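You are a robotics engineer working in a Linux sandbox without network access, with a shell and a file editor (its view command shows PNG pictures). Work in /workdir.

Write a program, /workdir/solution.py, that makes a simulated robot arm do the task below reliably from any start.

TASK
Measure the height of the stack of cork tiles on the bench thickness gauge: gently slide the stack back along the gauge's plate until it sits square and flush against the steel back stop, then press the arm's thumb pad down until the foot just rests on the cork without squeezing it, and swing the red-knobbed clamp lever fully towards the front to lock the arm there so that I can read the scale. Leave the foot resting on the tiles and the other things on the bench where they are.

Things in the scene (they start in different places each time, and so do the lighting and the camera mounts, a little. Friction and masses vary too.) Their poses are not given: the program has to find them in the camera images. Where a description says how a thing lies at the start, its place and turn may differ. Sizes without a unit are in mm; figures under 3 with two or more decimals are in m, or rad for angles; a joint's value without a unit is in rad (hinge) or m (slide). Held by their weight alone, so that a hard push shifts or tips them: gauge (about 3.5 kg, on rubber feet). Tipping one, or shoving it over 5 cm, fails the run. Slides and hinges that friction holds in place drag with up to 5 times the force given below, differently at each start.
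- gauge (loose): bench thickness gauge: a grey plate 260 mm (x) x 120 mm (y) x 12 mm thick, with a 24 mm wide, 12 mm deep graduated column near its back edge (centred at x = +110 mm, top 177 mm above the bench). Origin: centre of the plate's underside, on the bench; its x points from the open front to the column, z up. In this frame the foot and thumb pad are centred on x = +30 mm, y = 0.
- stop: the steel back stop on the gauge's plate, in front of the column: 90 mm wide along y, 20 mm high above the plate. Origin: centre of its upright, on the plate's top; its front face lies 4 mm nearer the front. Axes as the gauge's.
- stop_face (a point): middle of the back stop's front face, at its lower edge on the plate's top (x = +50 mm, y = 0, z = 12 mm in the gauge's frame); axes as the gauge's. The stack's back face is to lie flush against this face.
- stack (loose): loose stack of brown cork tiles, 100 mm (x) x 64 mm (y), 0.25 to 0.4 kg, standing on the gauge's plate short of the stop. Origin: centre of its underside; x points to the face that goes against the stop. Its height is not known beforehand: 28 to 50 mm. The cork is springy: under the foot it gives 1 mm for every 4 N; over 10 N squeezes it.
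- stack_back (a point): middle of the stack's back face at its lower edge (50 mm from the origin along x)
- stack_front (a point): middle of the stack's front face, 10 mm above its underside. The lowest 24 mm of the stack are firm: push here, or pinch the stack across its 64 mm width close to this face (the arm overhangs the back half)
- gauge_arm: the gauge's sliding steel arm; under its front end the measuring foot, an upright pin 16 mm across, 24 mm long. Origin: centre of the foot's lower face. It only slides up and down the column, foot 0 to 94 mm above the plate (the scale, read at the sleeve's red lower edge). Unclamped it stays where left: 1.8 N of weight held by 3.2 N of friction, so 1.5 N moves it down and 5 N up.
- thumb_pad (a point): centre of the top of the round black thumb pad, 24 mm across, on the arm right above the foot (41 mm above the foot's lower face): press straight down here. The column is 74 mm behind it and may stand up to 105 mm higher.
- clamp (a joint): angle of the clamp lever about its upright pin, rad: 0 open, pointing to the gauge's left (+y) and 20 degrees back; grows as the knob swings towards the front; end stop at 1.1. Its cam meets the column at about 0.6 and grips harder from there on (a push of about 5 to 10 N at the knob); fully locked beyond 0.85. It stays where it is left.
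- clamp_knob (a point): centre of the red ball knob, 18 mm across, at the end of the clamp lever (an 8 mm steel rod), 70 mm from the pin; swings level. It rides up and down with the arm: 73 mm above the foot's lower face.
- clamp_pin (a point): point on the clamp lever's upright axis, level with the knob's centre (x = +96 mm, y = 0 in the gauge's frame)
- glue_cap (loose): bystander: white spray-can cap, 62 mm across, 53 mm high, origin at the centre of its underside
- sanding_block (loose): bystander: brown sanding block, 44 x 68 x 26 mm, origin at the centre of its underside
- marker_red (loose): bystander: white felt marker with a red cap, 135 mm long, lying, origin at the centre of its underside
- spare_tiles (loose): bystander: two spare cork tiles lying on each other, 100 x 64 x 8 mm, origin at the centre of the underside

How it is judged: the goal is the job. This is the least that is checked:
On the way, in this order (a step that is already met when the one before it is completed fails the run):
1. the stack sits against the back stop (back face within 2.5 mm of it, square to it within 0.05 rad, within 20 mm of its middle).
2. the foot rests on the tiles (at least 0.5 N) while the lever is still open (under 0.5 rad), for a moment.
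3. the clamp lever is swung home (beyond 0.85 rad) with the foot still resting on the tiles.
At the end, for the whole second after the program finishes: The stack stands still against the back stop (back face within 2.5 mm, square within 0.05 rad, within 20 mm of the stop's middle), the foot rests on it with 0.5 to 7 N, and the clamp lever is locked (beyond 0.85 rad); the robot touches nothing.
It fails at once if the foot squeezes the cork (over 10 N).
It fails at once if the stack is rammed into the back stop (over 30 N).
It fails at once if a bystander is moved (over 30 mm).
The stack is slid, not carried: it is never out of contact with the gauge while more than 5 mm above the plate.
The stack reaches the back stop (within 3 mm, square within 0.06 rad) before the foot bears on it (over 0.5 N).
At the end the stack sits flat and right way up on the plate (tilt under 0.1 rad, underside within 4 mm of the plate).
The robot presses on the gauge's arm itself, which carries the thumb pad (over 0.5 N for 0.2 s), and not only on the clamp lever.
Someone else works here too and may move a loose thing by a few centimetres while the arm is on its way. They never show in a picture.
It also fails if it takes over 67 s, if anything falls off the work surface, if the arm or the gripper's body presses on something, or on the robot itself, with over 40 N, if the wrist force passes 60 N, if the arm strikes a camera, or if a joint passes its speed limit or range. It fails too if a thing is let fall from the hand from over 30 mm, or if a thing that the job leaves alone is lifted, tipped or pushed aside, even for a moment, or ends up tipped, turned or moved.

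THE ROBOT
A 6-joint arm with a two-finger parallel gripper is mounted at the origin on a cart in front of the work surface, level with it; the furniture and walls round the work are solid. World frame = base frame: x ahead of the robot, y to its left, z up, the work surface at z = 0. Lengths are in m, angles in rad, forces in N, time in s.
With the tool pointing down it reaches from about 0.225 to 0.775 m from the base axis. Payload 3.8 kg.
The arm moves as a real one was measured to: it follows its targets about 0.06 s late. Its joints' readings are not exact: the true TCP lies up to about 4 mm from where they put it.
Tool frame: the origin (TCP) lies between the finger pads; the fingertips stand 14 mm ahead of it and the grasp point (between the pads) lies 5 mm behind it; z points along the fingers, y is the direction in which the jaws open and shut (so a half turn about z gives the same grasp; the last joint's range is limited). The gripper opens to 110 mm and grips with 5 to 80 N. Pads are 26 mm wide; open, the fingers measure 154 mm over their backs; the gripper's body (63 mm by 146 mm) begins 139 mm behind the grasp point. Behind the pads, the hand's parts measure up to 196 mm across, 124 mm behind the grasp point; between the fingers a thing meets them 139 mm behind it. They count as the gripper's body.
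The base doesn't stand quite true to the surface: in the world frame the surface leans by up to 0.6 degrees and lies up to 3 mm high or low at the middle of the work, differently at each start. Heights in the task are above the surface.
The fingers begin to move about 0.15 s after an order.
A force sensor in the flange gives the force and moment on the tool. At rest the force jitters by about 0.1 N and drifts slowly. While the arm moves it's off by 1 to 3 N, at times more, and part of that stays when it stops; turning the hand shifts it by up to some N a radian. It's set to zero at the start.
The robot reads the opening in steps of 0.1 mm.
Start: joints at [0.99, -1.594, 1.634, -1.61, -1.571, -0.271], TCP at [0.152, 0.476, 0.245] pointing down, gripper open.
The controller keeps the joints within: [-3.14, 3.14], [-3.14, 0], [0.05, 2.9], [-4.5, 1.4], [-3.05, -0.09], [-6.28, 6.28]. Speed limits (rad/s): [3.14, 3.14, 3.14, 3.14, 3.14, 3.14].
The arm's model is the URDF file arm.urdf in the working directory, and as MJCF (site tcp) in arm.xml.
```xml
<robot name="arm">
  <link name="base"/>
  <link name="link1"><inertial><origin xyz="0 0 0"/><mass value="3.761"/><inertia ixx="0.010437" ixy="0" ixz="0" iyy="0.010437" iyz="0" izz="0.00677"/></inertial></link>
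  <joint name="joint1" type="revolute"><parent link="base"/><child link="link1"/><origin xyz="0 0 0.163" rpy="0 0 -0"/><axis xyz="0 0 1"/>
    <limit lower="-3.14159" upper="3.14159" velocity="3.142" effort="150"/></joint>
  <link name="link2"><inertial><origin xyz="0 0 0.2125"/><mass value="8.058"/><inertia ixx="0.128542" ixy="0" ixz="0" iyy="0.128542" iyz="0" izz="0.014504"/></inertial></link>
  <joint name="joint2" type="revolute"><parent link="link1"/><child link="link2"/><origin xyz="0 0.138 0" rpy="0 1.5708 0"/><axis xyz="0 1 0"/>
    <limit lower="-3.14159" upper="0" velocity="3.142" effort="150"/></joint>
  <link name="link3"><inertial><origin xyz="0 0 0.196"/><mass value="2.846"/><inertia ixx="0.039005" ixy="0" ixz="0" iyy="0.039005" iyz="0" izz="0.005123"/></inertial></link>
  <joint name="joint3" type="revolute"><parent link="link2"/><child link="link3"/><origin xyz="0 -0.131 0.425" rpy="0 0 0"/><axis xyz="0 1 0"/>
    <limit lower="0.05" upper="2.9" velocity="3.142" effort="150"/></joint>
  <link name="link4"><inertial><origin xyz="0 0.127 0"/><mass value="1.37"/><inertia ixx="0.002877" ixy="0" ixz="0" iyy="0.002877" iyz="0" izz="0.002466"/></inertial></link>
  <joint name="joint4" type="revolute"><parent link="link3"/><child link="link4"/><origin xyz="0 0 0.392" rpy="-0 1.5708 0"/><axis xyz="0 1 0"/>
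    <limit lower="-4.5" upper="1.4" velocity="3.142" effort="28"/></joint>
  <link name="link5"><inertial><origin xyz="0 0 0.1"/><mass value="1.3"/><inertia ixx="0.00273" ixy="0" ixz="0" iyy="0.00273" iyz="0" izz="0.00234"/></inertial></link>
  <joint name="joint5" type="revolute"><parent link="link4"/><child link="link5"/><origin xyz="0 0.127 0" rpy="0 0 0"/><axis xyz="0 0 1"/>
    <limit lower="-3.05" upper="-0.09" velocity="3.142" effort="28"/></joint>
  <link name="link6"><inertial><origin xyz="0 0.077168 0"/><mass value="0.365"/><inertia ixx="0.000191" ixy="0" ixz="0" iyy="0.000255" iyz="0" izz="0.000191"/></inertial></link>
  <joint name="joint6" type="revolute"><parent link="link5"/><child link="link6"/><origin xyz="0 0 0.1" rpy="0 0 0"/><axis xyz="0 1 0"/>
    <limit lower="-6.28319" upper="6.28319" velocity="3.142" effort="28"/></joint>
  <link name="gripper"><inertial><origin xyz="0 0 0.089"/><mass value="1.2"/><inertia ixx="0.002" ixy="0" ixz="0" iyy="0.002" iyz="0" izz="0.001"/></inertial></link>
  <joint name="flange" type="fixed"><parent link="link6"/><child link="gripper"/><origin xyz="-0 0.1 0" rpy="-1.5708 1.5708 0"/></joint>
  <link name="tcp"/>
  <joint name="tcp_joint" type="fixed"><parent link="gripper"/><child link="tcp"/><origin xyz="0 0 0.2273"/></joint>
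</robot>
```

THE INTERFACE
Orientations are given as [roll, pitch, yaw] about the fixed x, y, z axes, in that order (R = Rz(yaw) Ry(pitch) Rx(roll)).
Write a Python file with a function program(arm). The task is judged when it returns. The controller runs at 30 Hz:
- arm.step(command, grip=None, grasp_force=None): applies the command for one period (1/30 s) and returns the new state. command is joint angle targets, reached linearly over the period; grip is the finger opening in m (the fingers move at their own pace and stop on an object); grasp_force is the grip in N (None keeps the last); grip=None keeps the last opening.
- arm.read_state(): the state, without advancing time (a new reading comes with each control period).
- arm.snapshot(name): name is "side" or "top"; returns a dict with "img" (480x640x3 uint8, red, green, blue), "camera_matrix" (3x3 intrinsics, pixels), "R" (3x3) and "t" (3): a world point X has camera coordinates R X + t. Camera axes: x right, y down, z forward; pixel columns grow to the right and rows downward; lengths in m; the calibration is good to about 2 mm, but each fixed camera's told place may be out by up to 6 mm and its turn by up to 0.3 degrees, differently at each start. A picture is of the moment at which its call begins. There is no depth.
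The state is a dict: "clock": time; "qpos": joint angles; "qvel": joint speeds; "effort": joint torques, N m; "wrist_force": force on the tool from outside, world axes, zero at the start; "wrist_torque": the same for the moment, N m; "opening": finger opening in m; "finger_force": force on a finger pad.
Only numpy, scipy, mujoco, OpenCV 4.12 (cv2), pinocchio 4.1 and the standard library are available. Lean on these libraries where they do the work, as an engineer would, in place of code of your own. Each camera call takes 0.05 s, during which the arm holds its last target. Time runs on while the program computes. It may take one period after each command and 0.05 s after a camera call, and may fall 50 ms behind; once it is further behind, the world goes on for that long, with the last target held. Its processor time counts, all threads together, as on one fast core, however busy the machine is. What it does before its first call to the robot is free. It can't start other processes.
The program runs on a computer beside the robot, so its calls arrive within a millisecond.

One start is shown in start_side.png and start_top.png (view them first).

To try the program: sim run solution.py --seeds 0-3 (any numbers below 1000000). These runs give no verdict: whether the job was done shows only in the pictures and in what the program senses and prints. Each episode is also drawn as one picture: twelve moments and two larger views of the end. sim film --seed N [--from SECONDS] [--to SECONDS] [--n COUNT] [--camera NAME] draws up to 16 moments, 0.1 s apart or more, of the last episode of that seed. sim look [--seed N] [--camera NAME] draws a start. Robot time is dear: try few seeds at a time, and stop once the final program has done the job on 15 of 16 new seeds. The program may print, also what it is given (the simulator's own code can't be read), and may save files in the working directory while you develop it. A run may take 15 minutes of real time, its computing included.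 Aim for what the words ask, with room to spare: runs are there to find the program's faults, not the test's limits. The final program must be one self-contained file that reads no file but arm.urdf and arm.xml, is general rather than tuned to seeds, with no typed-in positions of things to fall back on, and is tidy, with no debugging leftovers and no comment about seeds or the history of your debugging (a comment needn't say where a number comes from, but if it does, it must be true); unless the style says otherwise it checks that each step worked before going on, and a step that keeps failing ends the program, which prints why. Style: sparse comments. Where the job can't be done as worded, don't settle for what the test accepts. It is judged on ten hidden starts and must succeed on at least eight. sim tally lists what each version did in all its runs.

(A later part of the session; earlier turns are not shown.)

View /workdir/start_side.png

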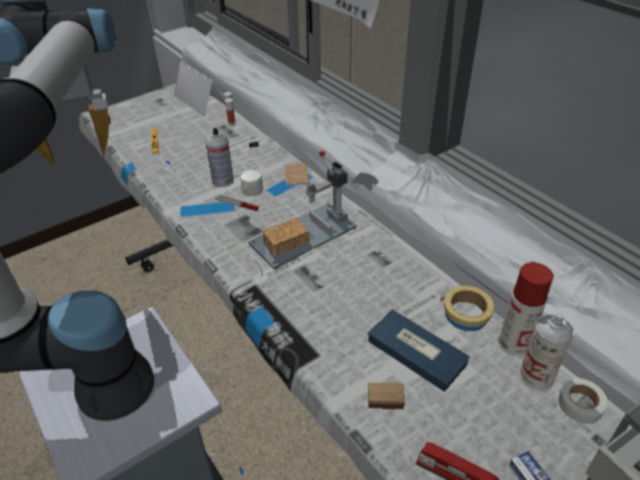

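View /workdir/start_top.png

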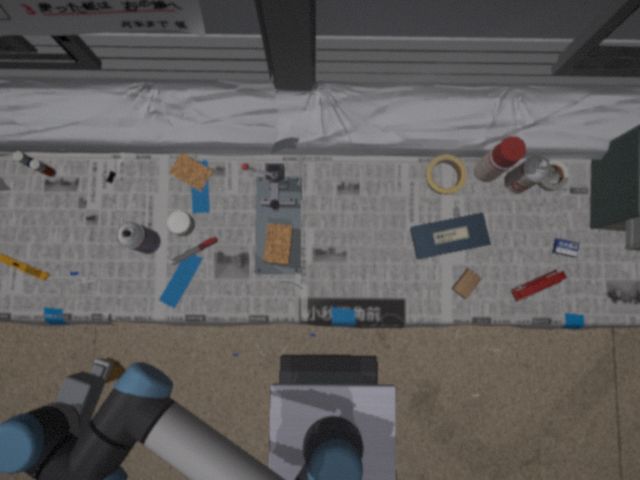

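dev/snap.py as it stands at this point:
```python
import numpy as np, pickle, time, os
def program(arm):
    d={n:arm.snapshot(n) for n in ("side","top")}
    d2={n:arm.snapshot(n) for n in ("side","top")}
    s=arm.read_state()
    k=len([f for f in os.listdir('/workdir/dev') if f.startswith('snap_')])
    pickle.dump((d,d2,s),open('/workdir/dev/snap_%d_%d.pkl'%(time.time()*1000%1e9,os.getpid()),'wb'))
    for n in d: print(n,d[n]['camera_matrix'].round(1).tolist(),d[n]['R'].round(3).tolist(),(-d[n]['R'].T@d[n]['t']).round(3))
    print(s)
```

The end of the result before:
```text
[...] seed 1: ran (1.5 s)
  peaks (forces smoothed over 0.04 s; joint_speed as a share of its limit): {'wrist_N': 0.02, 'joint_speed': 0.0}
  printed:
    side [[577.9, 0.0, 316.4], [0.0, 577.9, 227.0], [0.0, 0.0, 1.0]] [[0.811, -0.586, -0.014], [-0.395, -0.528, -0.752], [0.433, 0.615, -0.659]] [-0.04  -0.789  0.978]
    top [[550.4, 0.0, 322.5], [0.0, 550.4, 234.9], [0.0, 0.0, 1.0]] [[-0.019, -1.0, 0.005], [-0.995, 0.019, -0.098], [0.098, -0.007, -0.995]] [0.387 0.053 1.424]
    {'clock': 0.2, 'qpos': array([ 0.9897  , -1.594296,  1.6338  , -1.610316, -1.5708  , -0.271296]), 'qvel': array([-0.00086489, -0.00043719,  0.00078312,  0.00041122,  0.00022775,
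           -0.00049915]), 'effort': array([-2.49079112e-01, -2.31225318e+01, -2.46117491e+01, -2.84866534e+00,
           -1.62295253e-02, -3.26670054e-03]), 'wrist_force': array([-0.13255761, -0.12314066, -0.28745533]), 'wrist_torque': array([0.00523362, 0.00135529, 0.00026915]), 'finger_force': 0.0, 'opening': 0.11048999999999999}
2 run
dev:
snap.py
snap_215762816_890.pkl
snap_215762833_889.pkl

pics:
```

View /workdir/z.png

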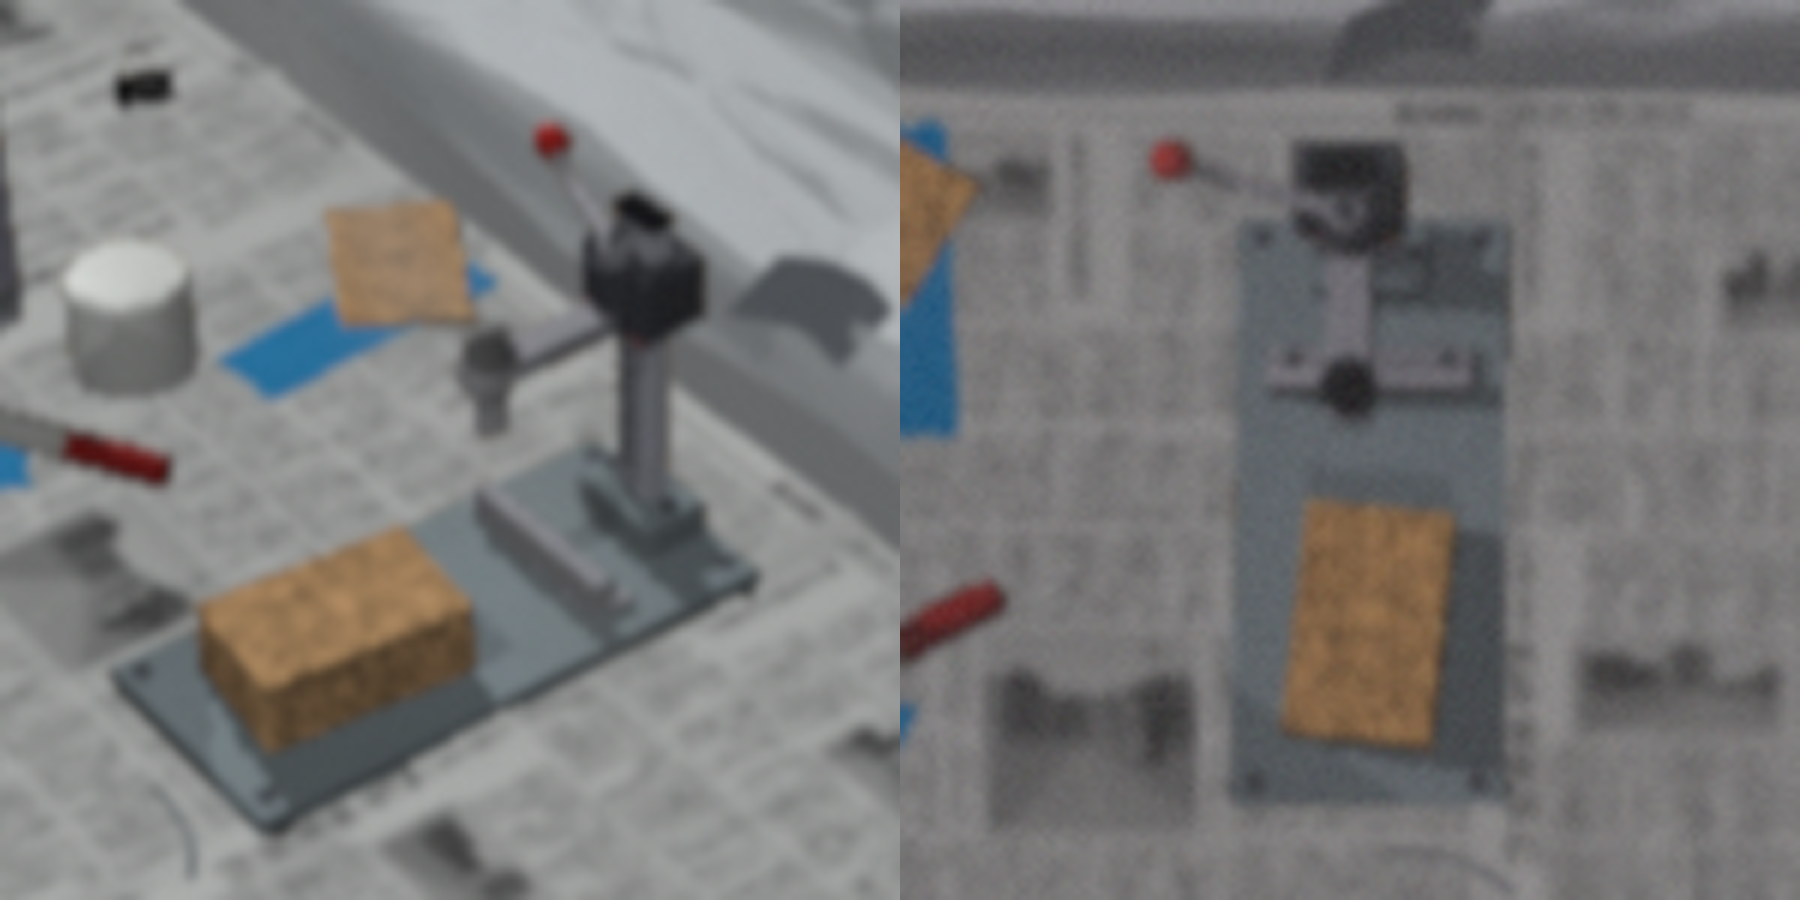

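```bash
cd /workdir; rm dev/snap_*; cat > dev/snap.py <<'E'
import numpy as np, pickle, time, os
def program(arm):
    d=[{n:arm.snapshot(n) for n in ("side","top")} for _ in range(3)]
    f='/workdir/dev/tmp_%d.pkl'%(os.getpid())
    pickle.dump(d,open(f,'wb'))
    print('FILE',f)
E
cat > dev/ren.py <<'E'
import sys,re,os
seed=None
for l in sys.stdin:
    m=re.match(r'seed (\d+)',l)
    if m: seed=m.group(1)
    if 'FILE' in l: os.rename(l.split()[1],'/workdir/dev/%s_%s.pkl'%(sys.argv[1],seed))
    else: print(l,end='')
E
sim run dev/snap.py --seeds 0-15 | python3 dev/ren.py snap | tail -3
python3 -c "
import cv2,numpy as np,pickle
for n in ('top','side'):
  ims=[pickle.load(open('dev/snap_%d.pkl'%i,'rb'))[0][n]['img'][...,::-1] for i in range(16)]
  ims=[x[80:380,100:550] for x in ims]
  cv2.imwrite('z%s.png'%n,np.vstack([np.hstack(ims[i*4:i*4+4]) for i in range(4)]))"
```

View /workdir/ztop.png

View /workdir/zside.png

```text
  peaks (forces smoothed over 0.04 s; joint_speed as a share of its limit): {'wrist_N': 0.02, 'joint_speed': 0.0}
  printed:
16 run
```

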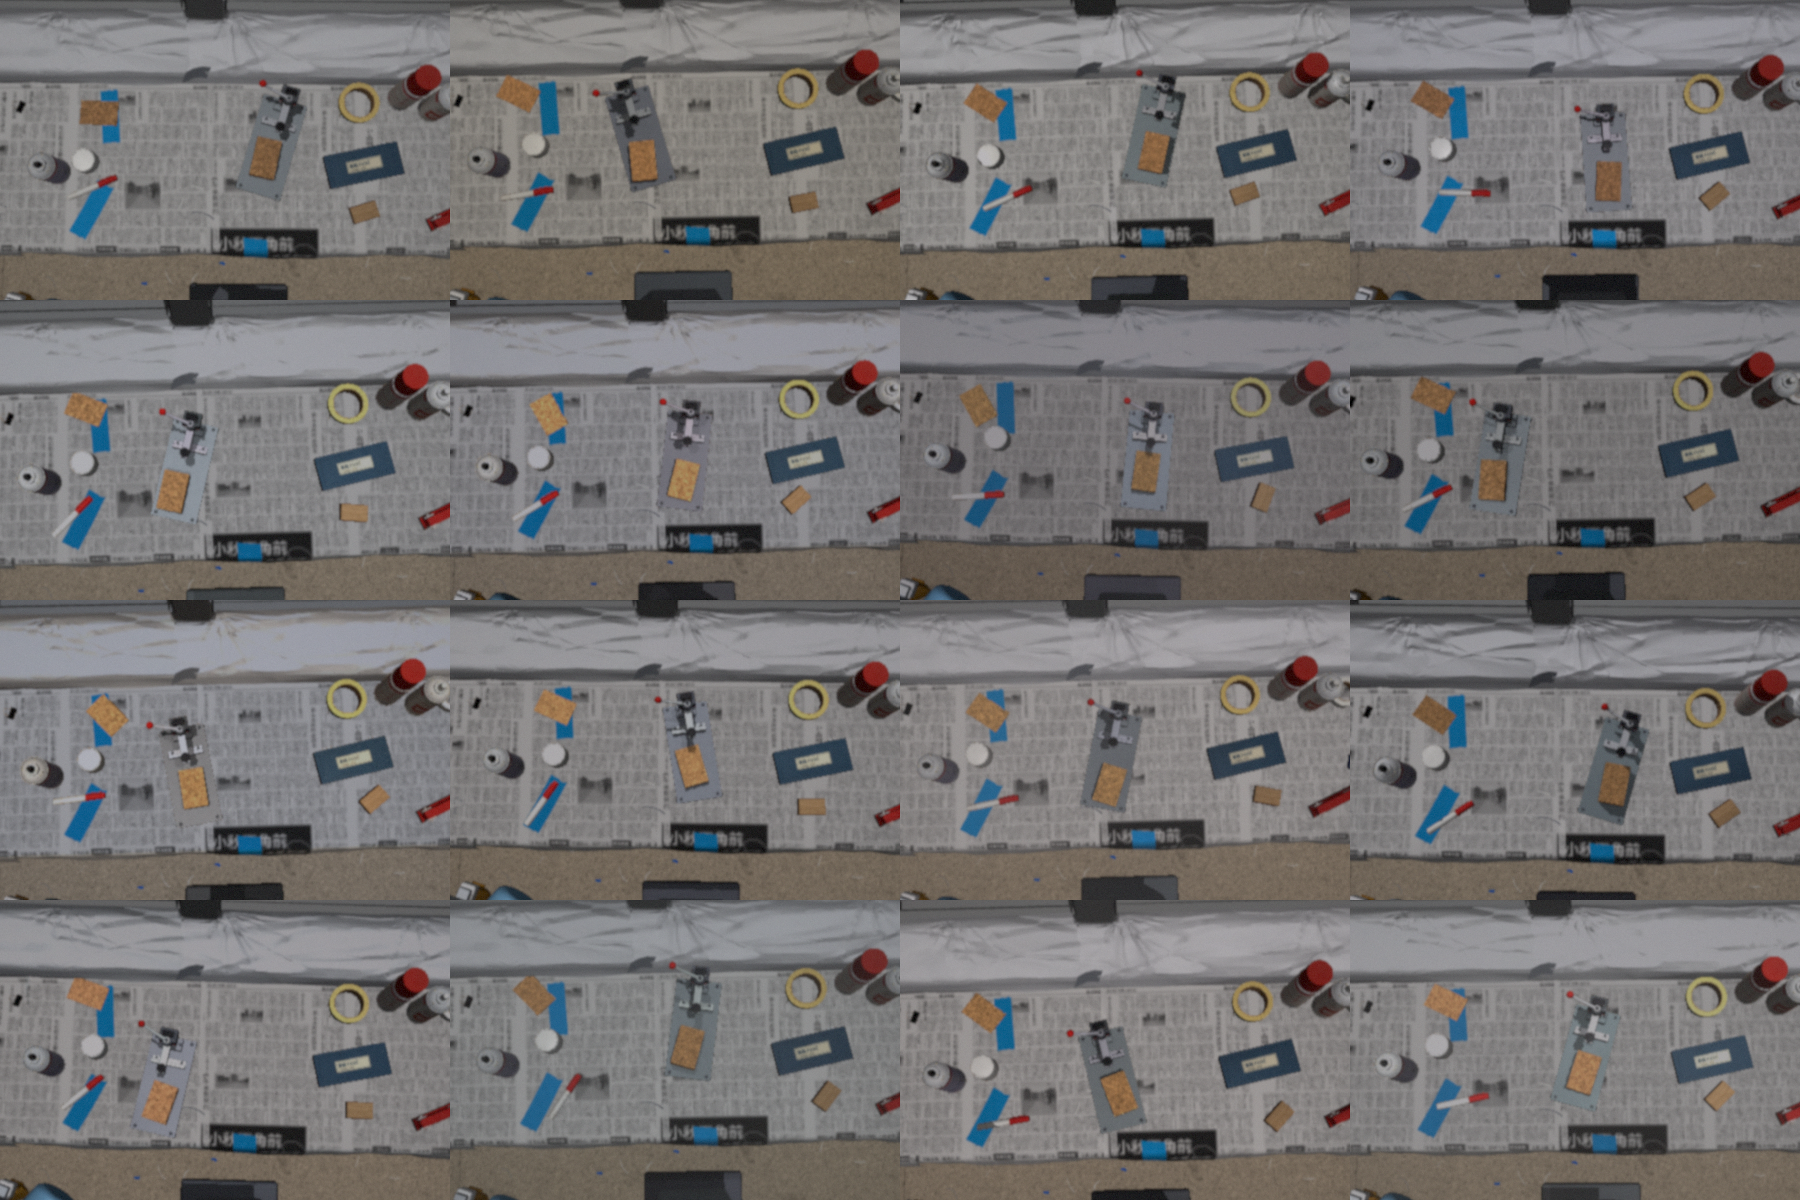

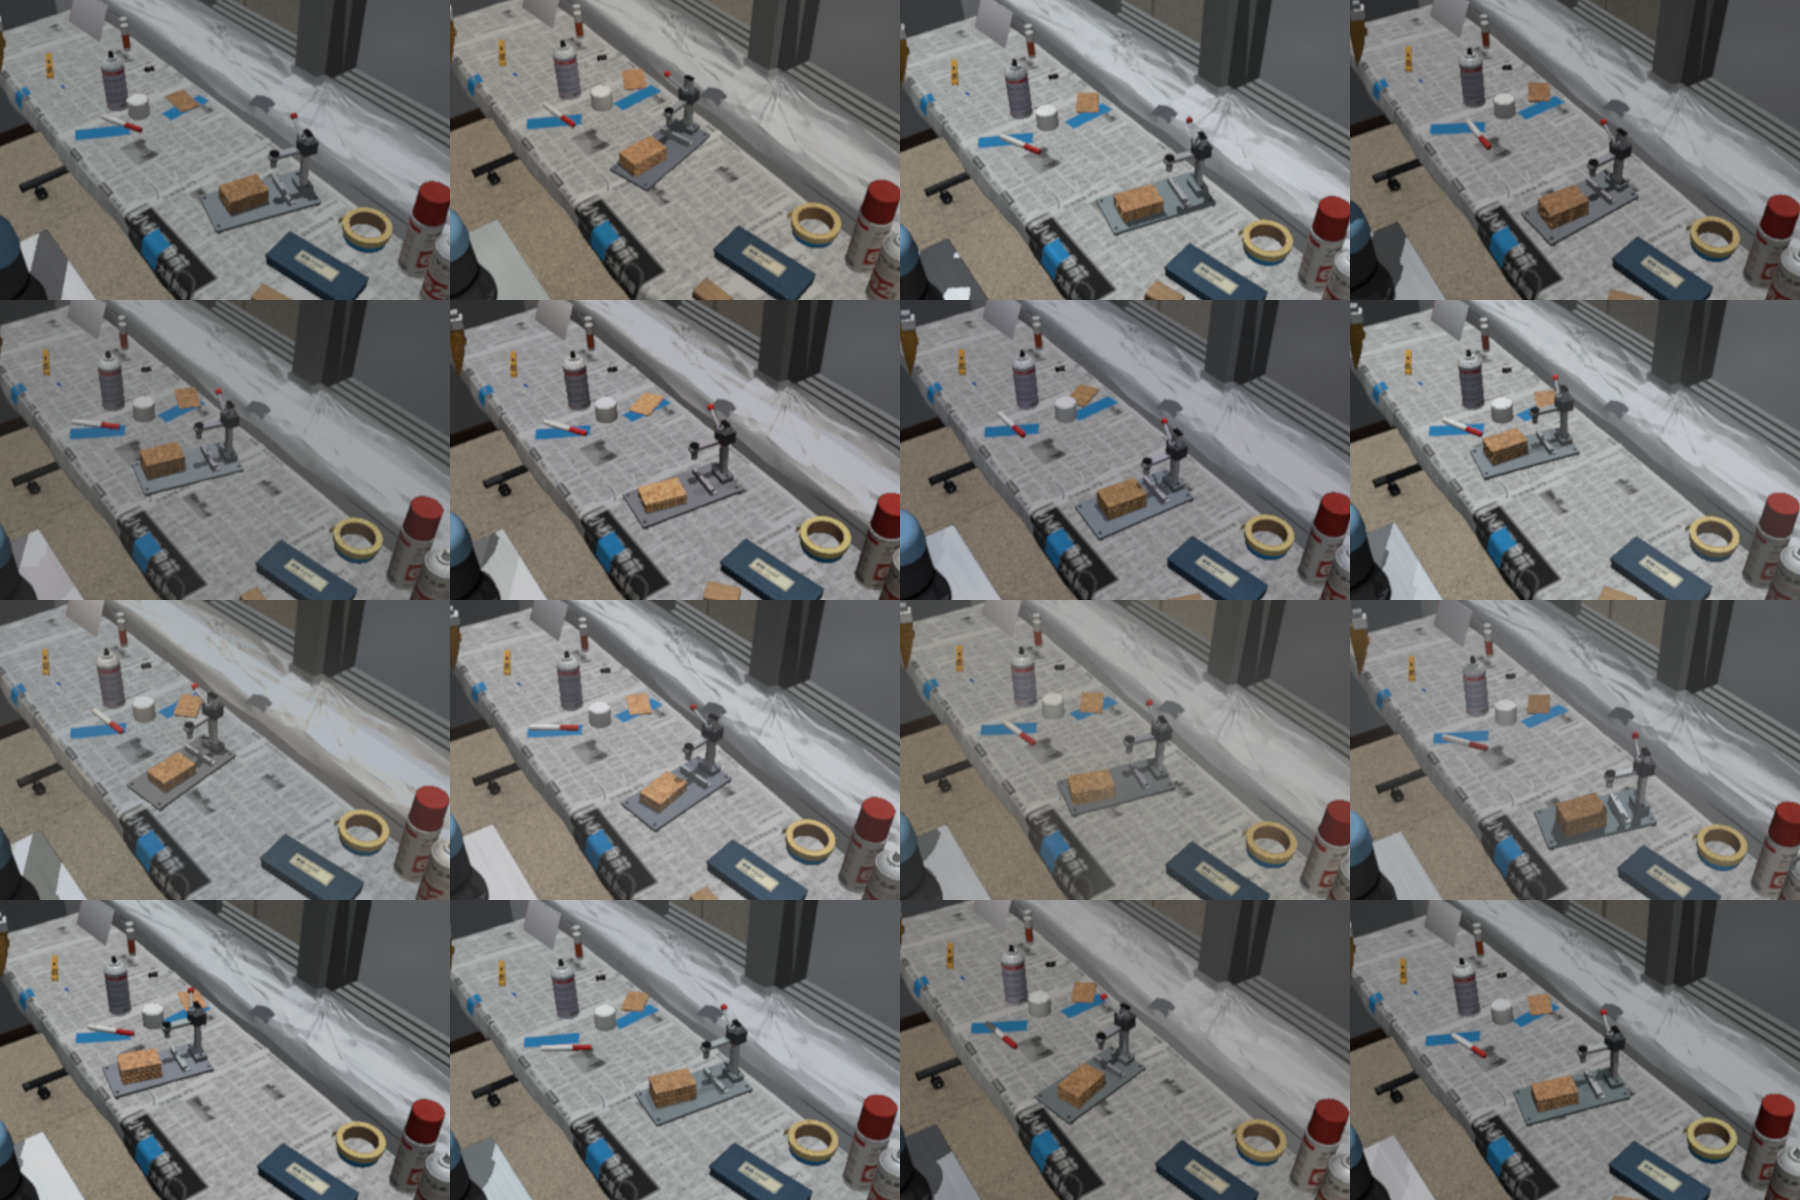

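```bash
cd /workdir; python3 -c "
import cv2,numpy as np,pickle
c={8:((290,250),(290,240)),10:((315,235),(320,250)),6:((350,235),(335,265)),13:((345,200),(345,250)),12:((265,260),(260,220)),1:((288,210),(312,210))}
rows=[]
for k,n in enumerate(('top','side')):
  r=[]
  for i in c:
    d=pickle.load(open('dev/snap_%d.pkl'%i,'rb'))
    im=np.mean([x[n]['img'][...,::-1] for x in d],0)
    u,v=c[i][k]
    r.append(cv2.resize(np.clip(im[v-75:v+75,u-75:u+75]*1.4,0,255).astype('u1'),None,fx=4,fy=4,interpolation=cv2.INTER_CUBIC))
  cv2.imwrite('z%s.png'%n,np.vstack([np.hstack(r[:3]),np.hstack(r[3:])]))
  print(np.std(d[0][n]['img'].astype(float)-d[1][n]['img'])/1.414)
"
```

View /workdir/ztop.png

View /workdir/zside.png

```text
1.9269881478456468
0.5310644079556156
```

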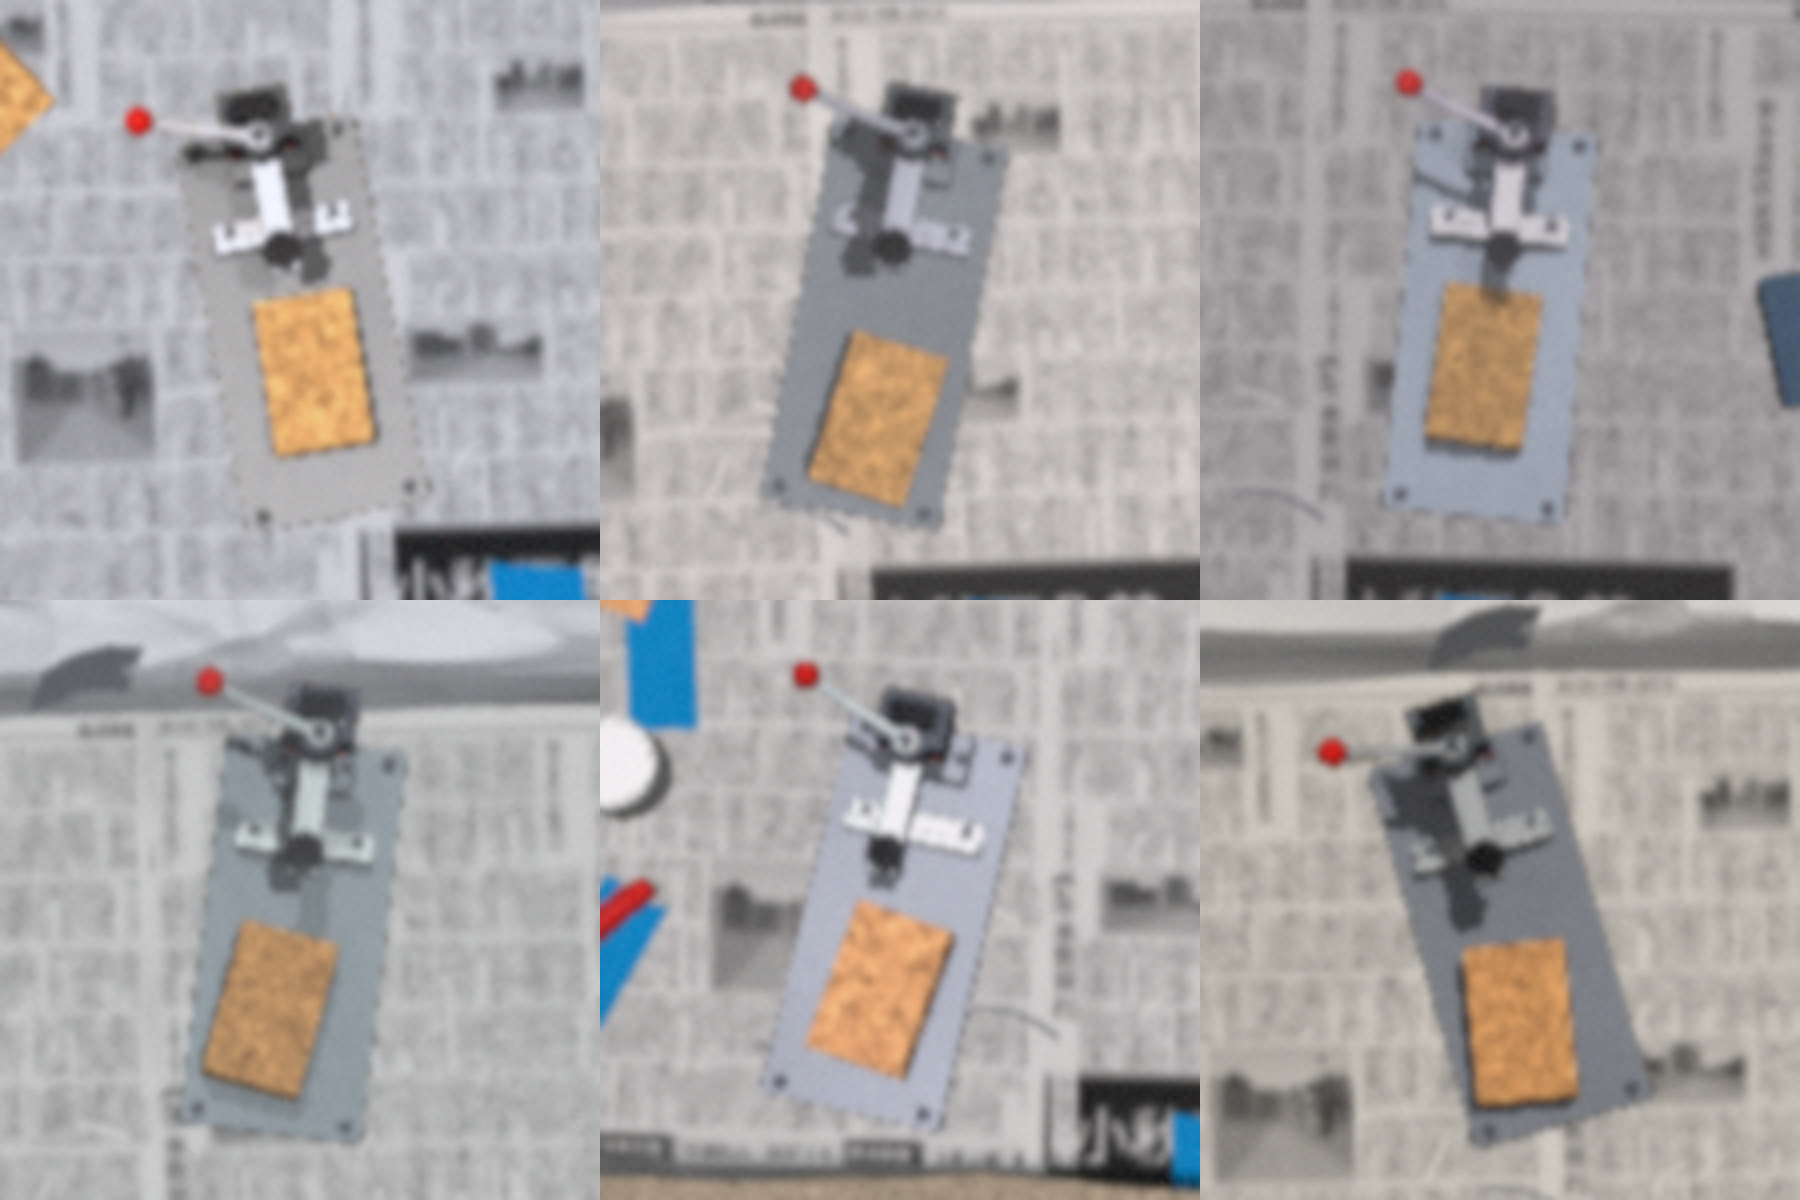

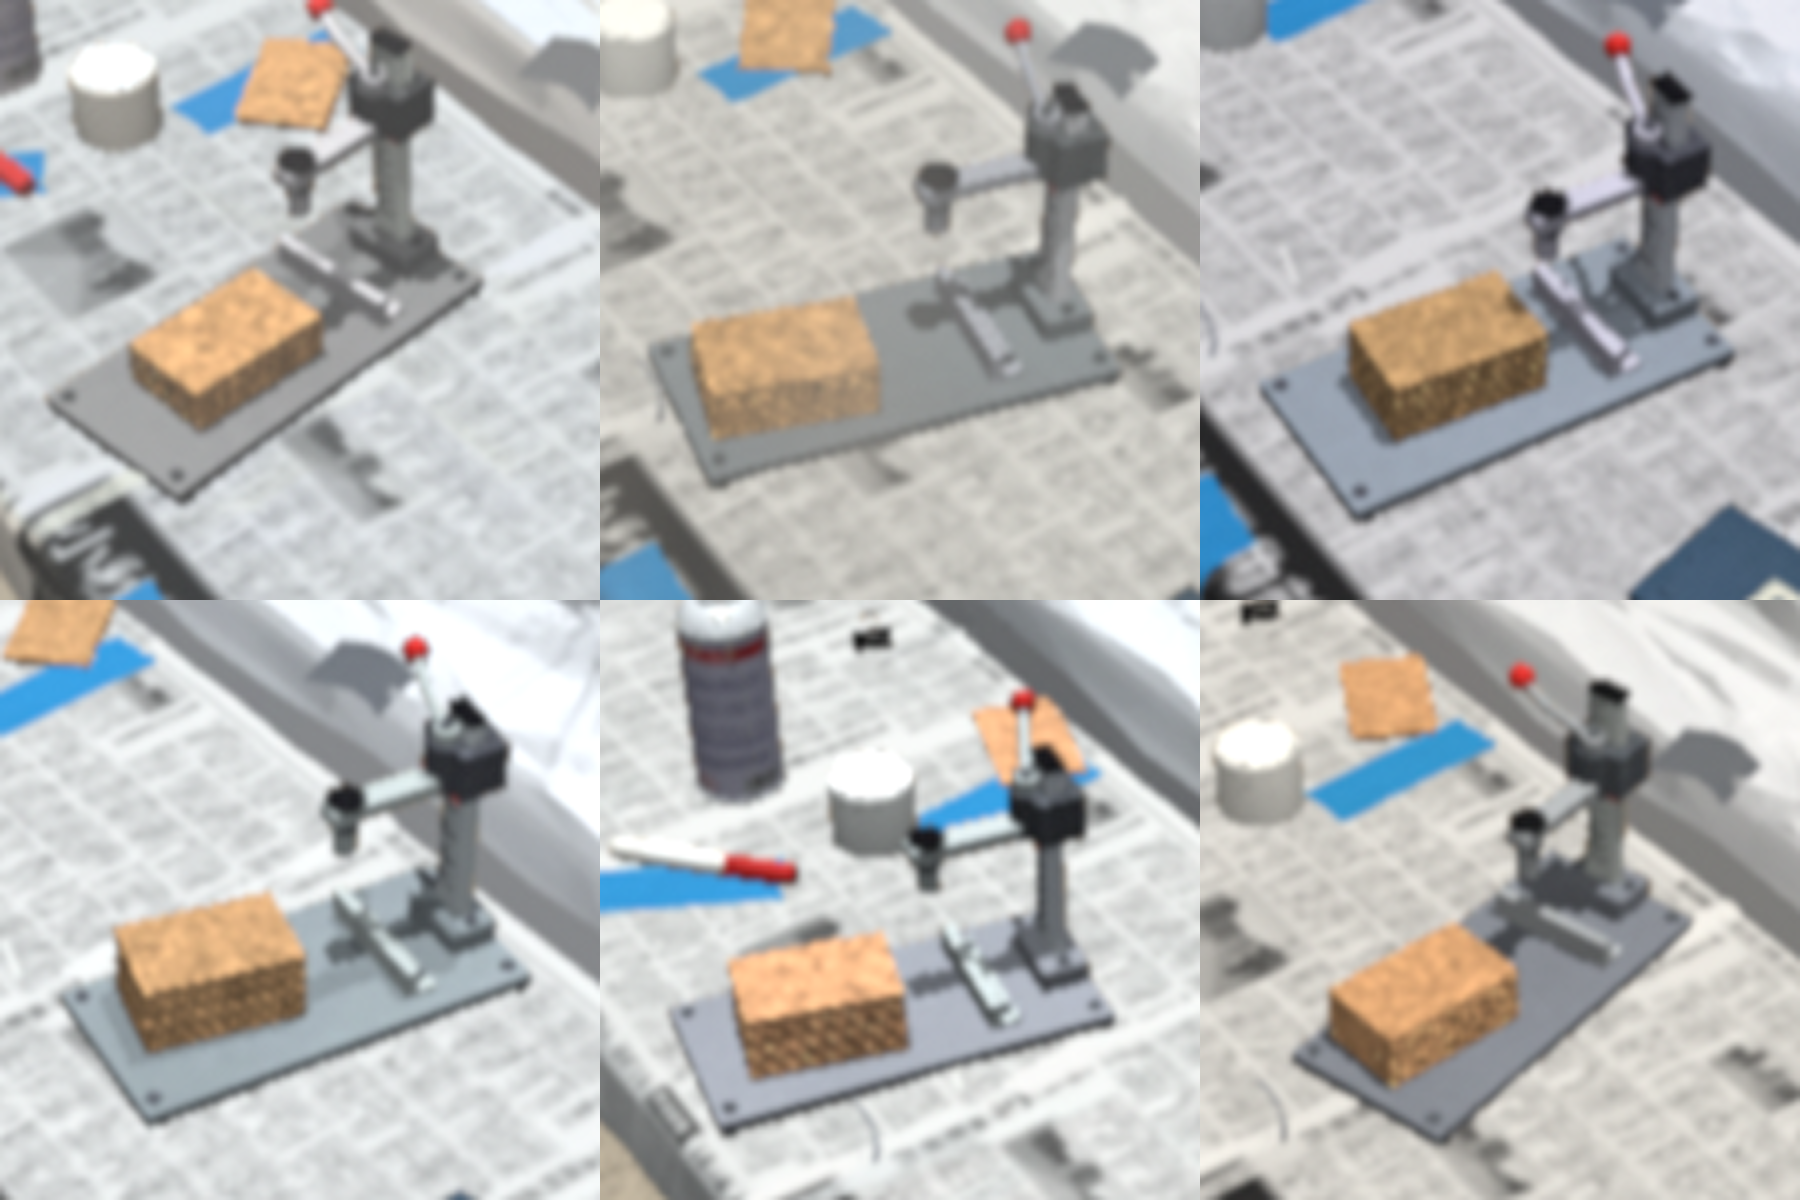

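```bash
cd /workdir; cat > dev/probe.py <<'E'
import numpy as np, pickle, os, mujoco
from scipy.spatial.transform import Rotation as Ro
m=mujoco.MjModel.from_xml_path('arm.xml'); d=mujoco.MjData(m)
def fk(q):
    d.qpos[:]=q; mujoco.mj_kinematics(m,d); mujoco.mj_comPos(m,d)
    return d.site_xpos[0].copy(), d.site_xmat[0].reshape(3,3).copy()
def ik(p,R,q):
    q=q.copy(); J=np.zeros((6,6))
    for _ in range(20):
        p0,R0=fk(q); e=np.r_[p-p0,Ro.from_matrix(R@R0.T).as_rotvec()]
        if abs(e).max()<1e-7: break
        mujoco.mj_jacSite(m,d,J[:3],J[3:],0); q+=np.linalg.solve(J,e)
    return q
def down(y): return Ro.from_euler('xyz',[np.pi,0,y]).as_matrix()
def program(arm):
    s=arm.read_state(); q=s['qpos'].copy(); p,R=fk(q); yaw=np.arctan2(R[1,0],R[0,0]); print(p,R.round(3),yaw)
    log=[]; pics=[]
    st={'q':q,'p':p,'y':yaw}
    def step(p,y,g=None):
        st['q']=ik(p,down(y),st['q']); st['p']=p; st['y']=y
        s=arm.step(st['q'],grip=g); log.append(np.r_[s['clock'],p,fk(s['qpos'])[0],s['wrist_force'],s['wrist_torque'],s['opening']])
    def mv(p,y,T,g=None,lin=False):
        p0,y0=st['p'],st['y']; n=int(T*30)
        for i in range(1,n+1):
            u=i/n
            if not lin: u=u**3*(10-15*u+6*u*u)
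            step(p0+(np.array(p)-p0)*u,y0+(y-y0)*u,g)
    def pic(): pics.append(({n:arm.snapshot(n) for n in ('side','top')},arm.read_state()))
    Y=np.pi if yaw>0 else -np.pi
    mv([.35,.25,.3],Y,1.5); mv([.5,0,.26],Y,1.5); mv([.5,0,.26],Y,1); pic()
    mv([.5,0,.23],Y,2,lin=True); mv([.5,0,.22],Y,5,lin=True); mv([.5,0,.22],Y,1.5)
    mv([.55,0,.22],Y,2,lin=True);mv([.56,0,.22],Y,2,lin=True);mv([.56,0,.22],Y,1)
    mv([.25,-.42,.55],Y-.6,3); mv([.25,-.42,.55],Y-.6,.3); pic()
    mv([.25,-.42,.55],Y-.6-1.57,1.5); pic()
    mv([.25,-.42,.55],Y-.6-1.57,2,g=0.); pic()
    mv([.25,-.42,.55],Y-.6,1.5); pic()
    f='/workdir/dev/tmp_%d.pkl'%(os.getpid()); pickle.dump((np.array(log),pics),open(f,'wb')); print('FILE',f)
E
sim run dev/probe.py --seeds 0 | python3 dev/ren.py probe; ls pics; sim look --camera foo
```

```text
seed 0: ran (27.6 s)
  peaks (forces smoothed over 0.04 s; joint_speed as a share of its limit): {'wrist_N': 1.23, 'joint_speed': 0.62}
  printed:
    [0.15242165 0.47619532 0.24509345] [[-0.305 -0.952 -0.   ]
     [-0.952  0.305 -0.   ]
     [ 0.     0.    -1.   ]] -1.8805883267607917
seed 0 drawn, picture: /workdir/pics/film_19_0.png
1 run
film_19_0.png
refused: cameras: side, top
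```

View /workdir/pics/film_19_0.png

```bash
cd /workdir; cat > dev/plot.py <<'E'
import numpy as np, cv2
def plot(panels,fn,W=1600,H=260):
    out=[]
    for title,x,ys in panels:
        im=np.full((H,W,3),255,'u1'); ys=np.atleast_2d(np.array(ys,float)); x=np.array(x)
        lo,hi=ys.min(),ys.max()+1e-9; x0,x1=x.min(),x.max()
        def ticks(a,b,n):
            s=10**np.floor(np.log10((b-a)/n)); s*=min([k for k in (1,2,5,10) if (b-a)/(k*s)<=n]); return np.arange(np.ceil(a/s)*s,b,s)
        X=lambda v:(60+(v-x0)/(x1-x0)*(W-70)); Y=lambda v:(H-20-(v-lo)/(hi-lo)*(H-40))
        for t in ticks(lo,hi,10): cv2.line(im,(60,int(Y(t))),(W,int(Y(t))),(220,)*3); cv2.putText(im,'%.4g'%round(t,8),(0,int(Y(t))),0,.4,(0,0,0))
        for t in ticks(x0,x1,30): cv2.line(im,(int(X(t)),0),(int(X(t)),H-20),(220,)*3); cv2.putText(im,'%.4g'%round(t,8),(int(X(t)),H-5),0,.4,(0,0,0))
        for y,c in zip(ys,[(0,0,220),(0,150,0),(220,0,0),(0,0,0),(200,0,200)]): cv2.polylines(im,[np.c_[X(x),Y(y)].astype('i4')],False,c,1,cv2.LINE_AA)
        cv2.putText(im,title,(70,14),0,.5,(0,0,0)); out.append(im)
    cv2.imwrite(fn,np.vstack(out))
E
python3 -c "
import sys;sys.path.insert(0,'dev')
from plot import *;import pickle
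L,P=pickle.load(open('dev/probe_0.pkl','rb'))
k=(L[:,0]>3)&(L[:,0]<18)
plot([('F',L[:,0],L[:,7:10].T),('F',L[k,0],L[k,7:10].T),('err mm',L[k,0],(L[k,4:7]-L[k,1:4]).T*1e3),('M',L[:,0],L[:,10:13].T),('open',L[:,0],L[:,13])],'z.png')
ims=[p[0]['side']['img'][...,::-1] for p in P]+[P[0][0]['top']['img'][...,::-1]]
cv2.imwrite('z2.png',np.vstack([np.hstack(ims[:3]),np.hstack(ims[3:])]))
"
```

View /workdir/z.png

View /workdir/z2.png

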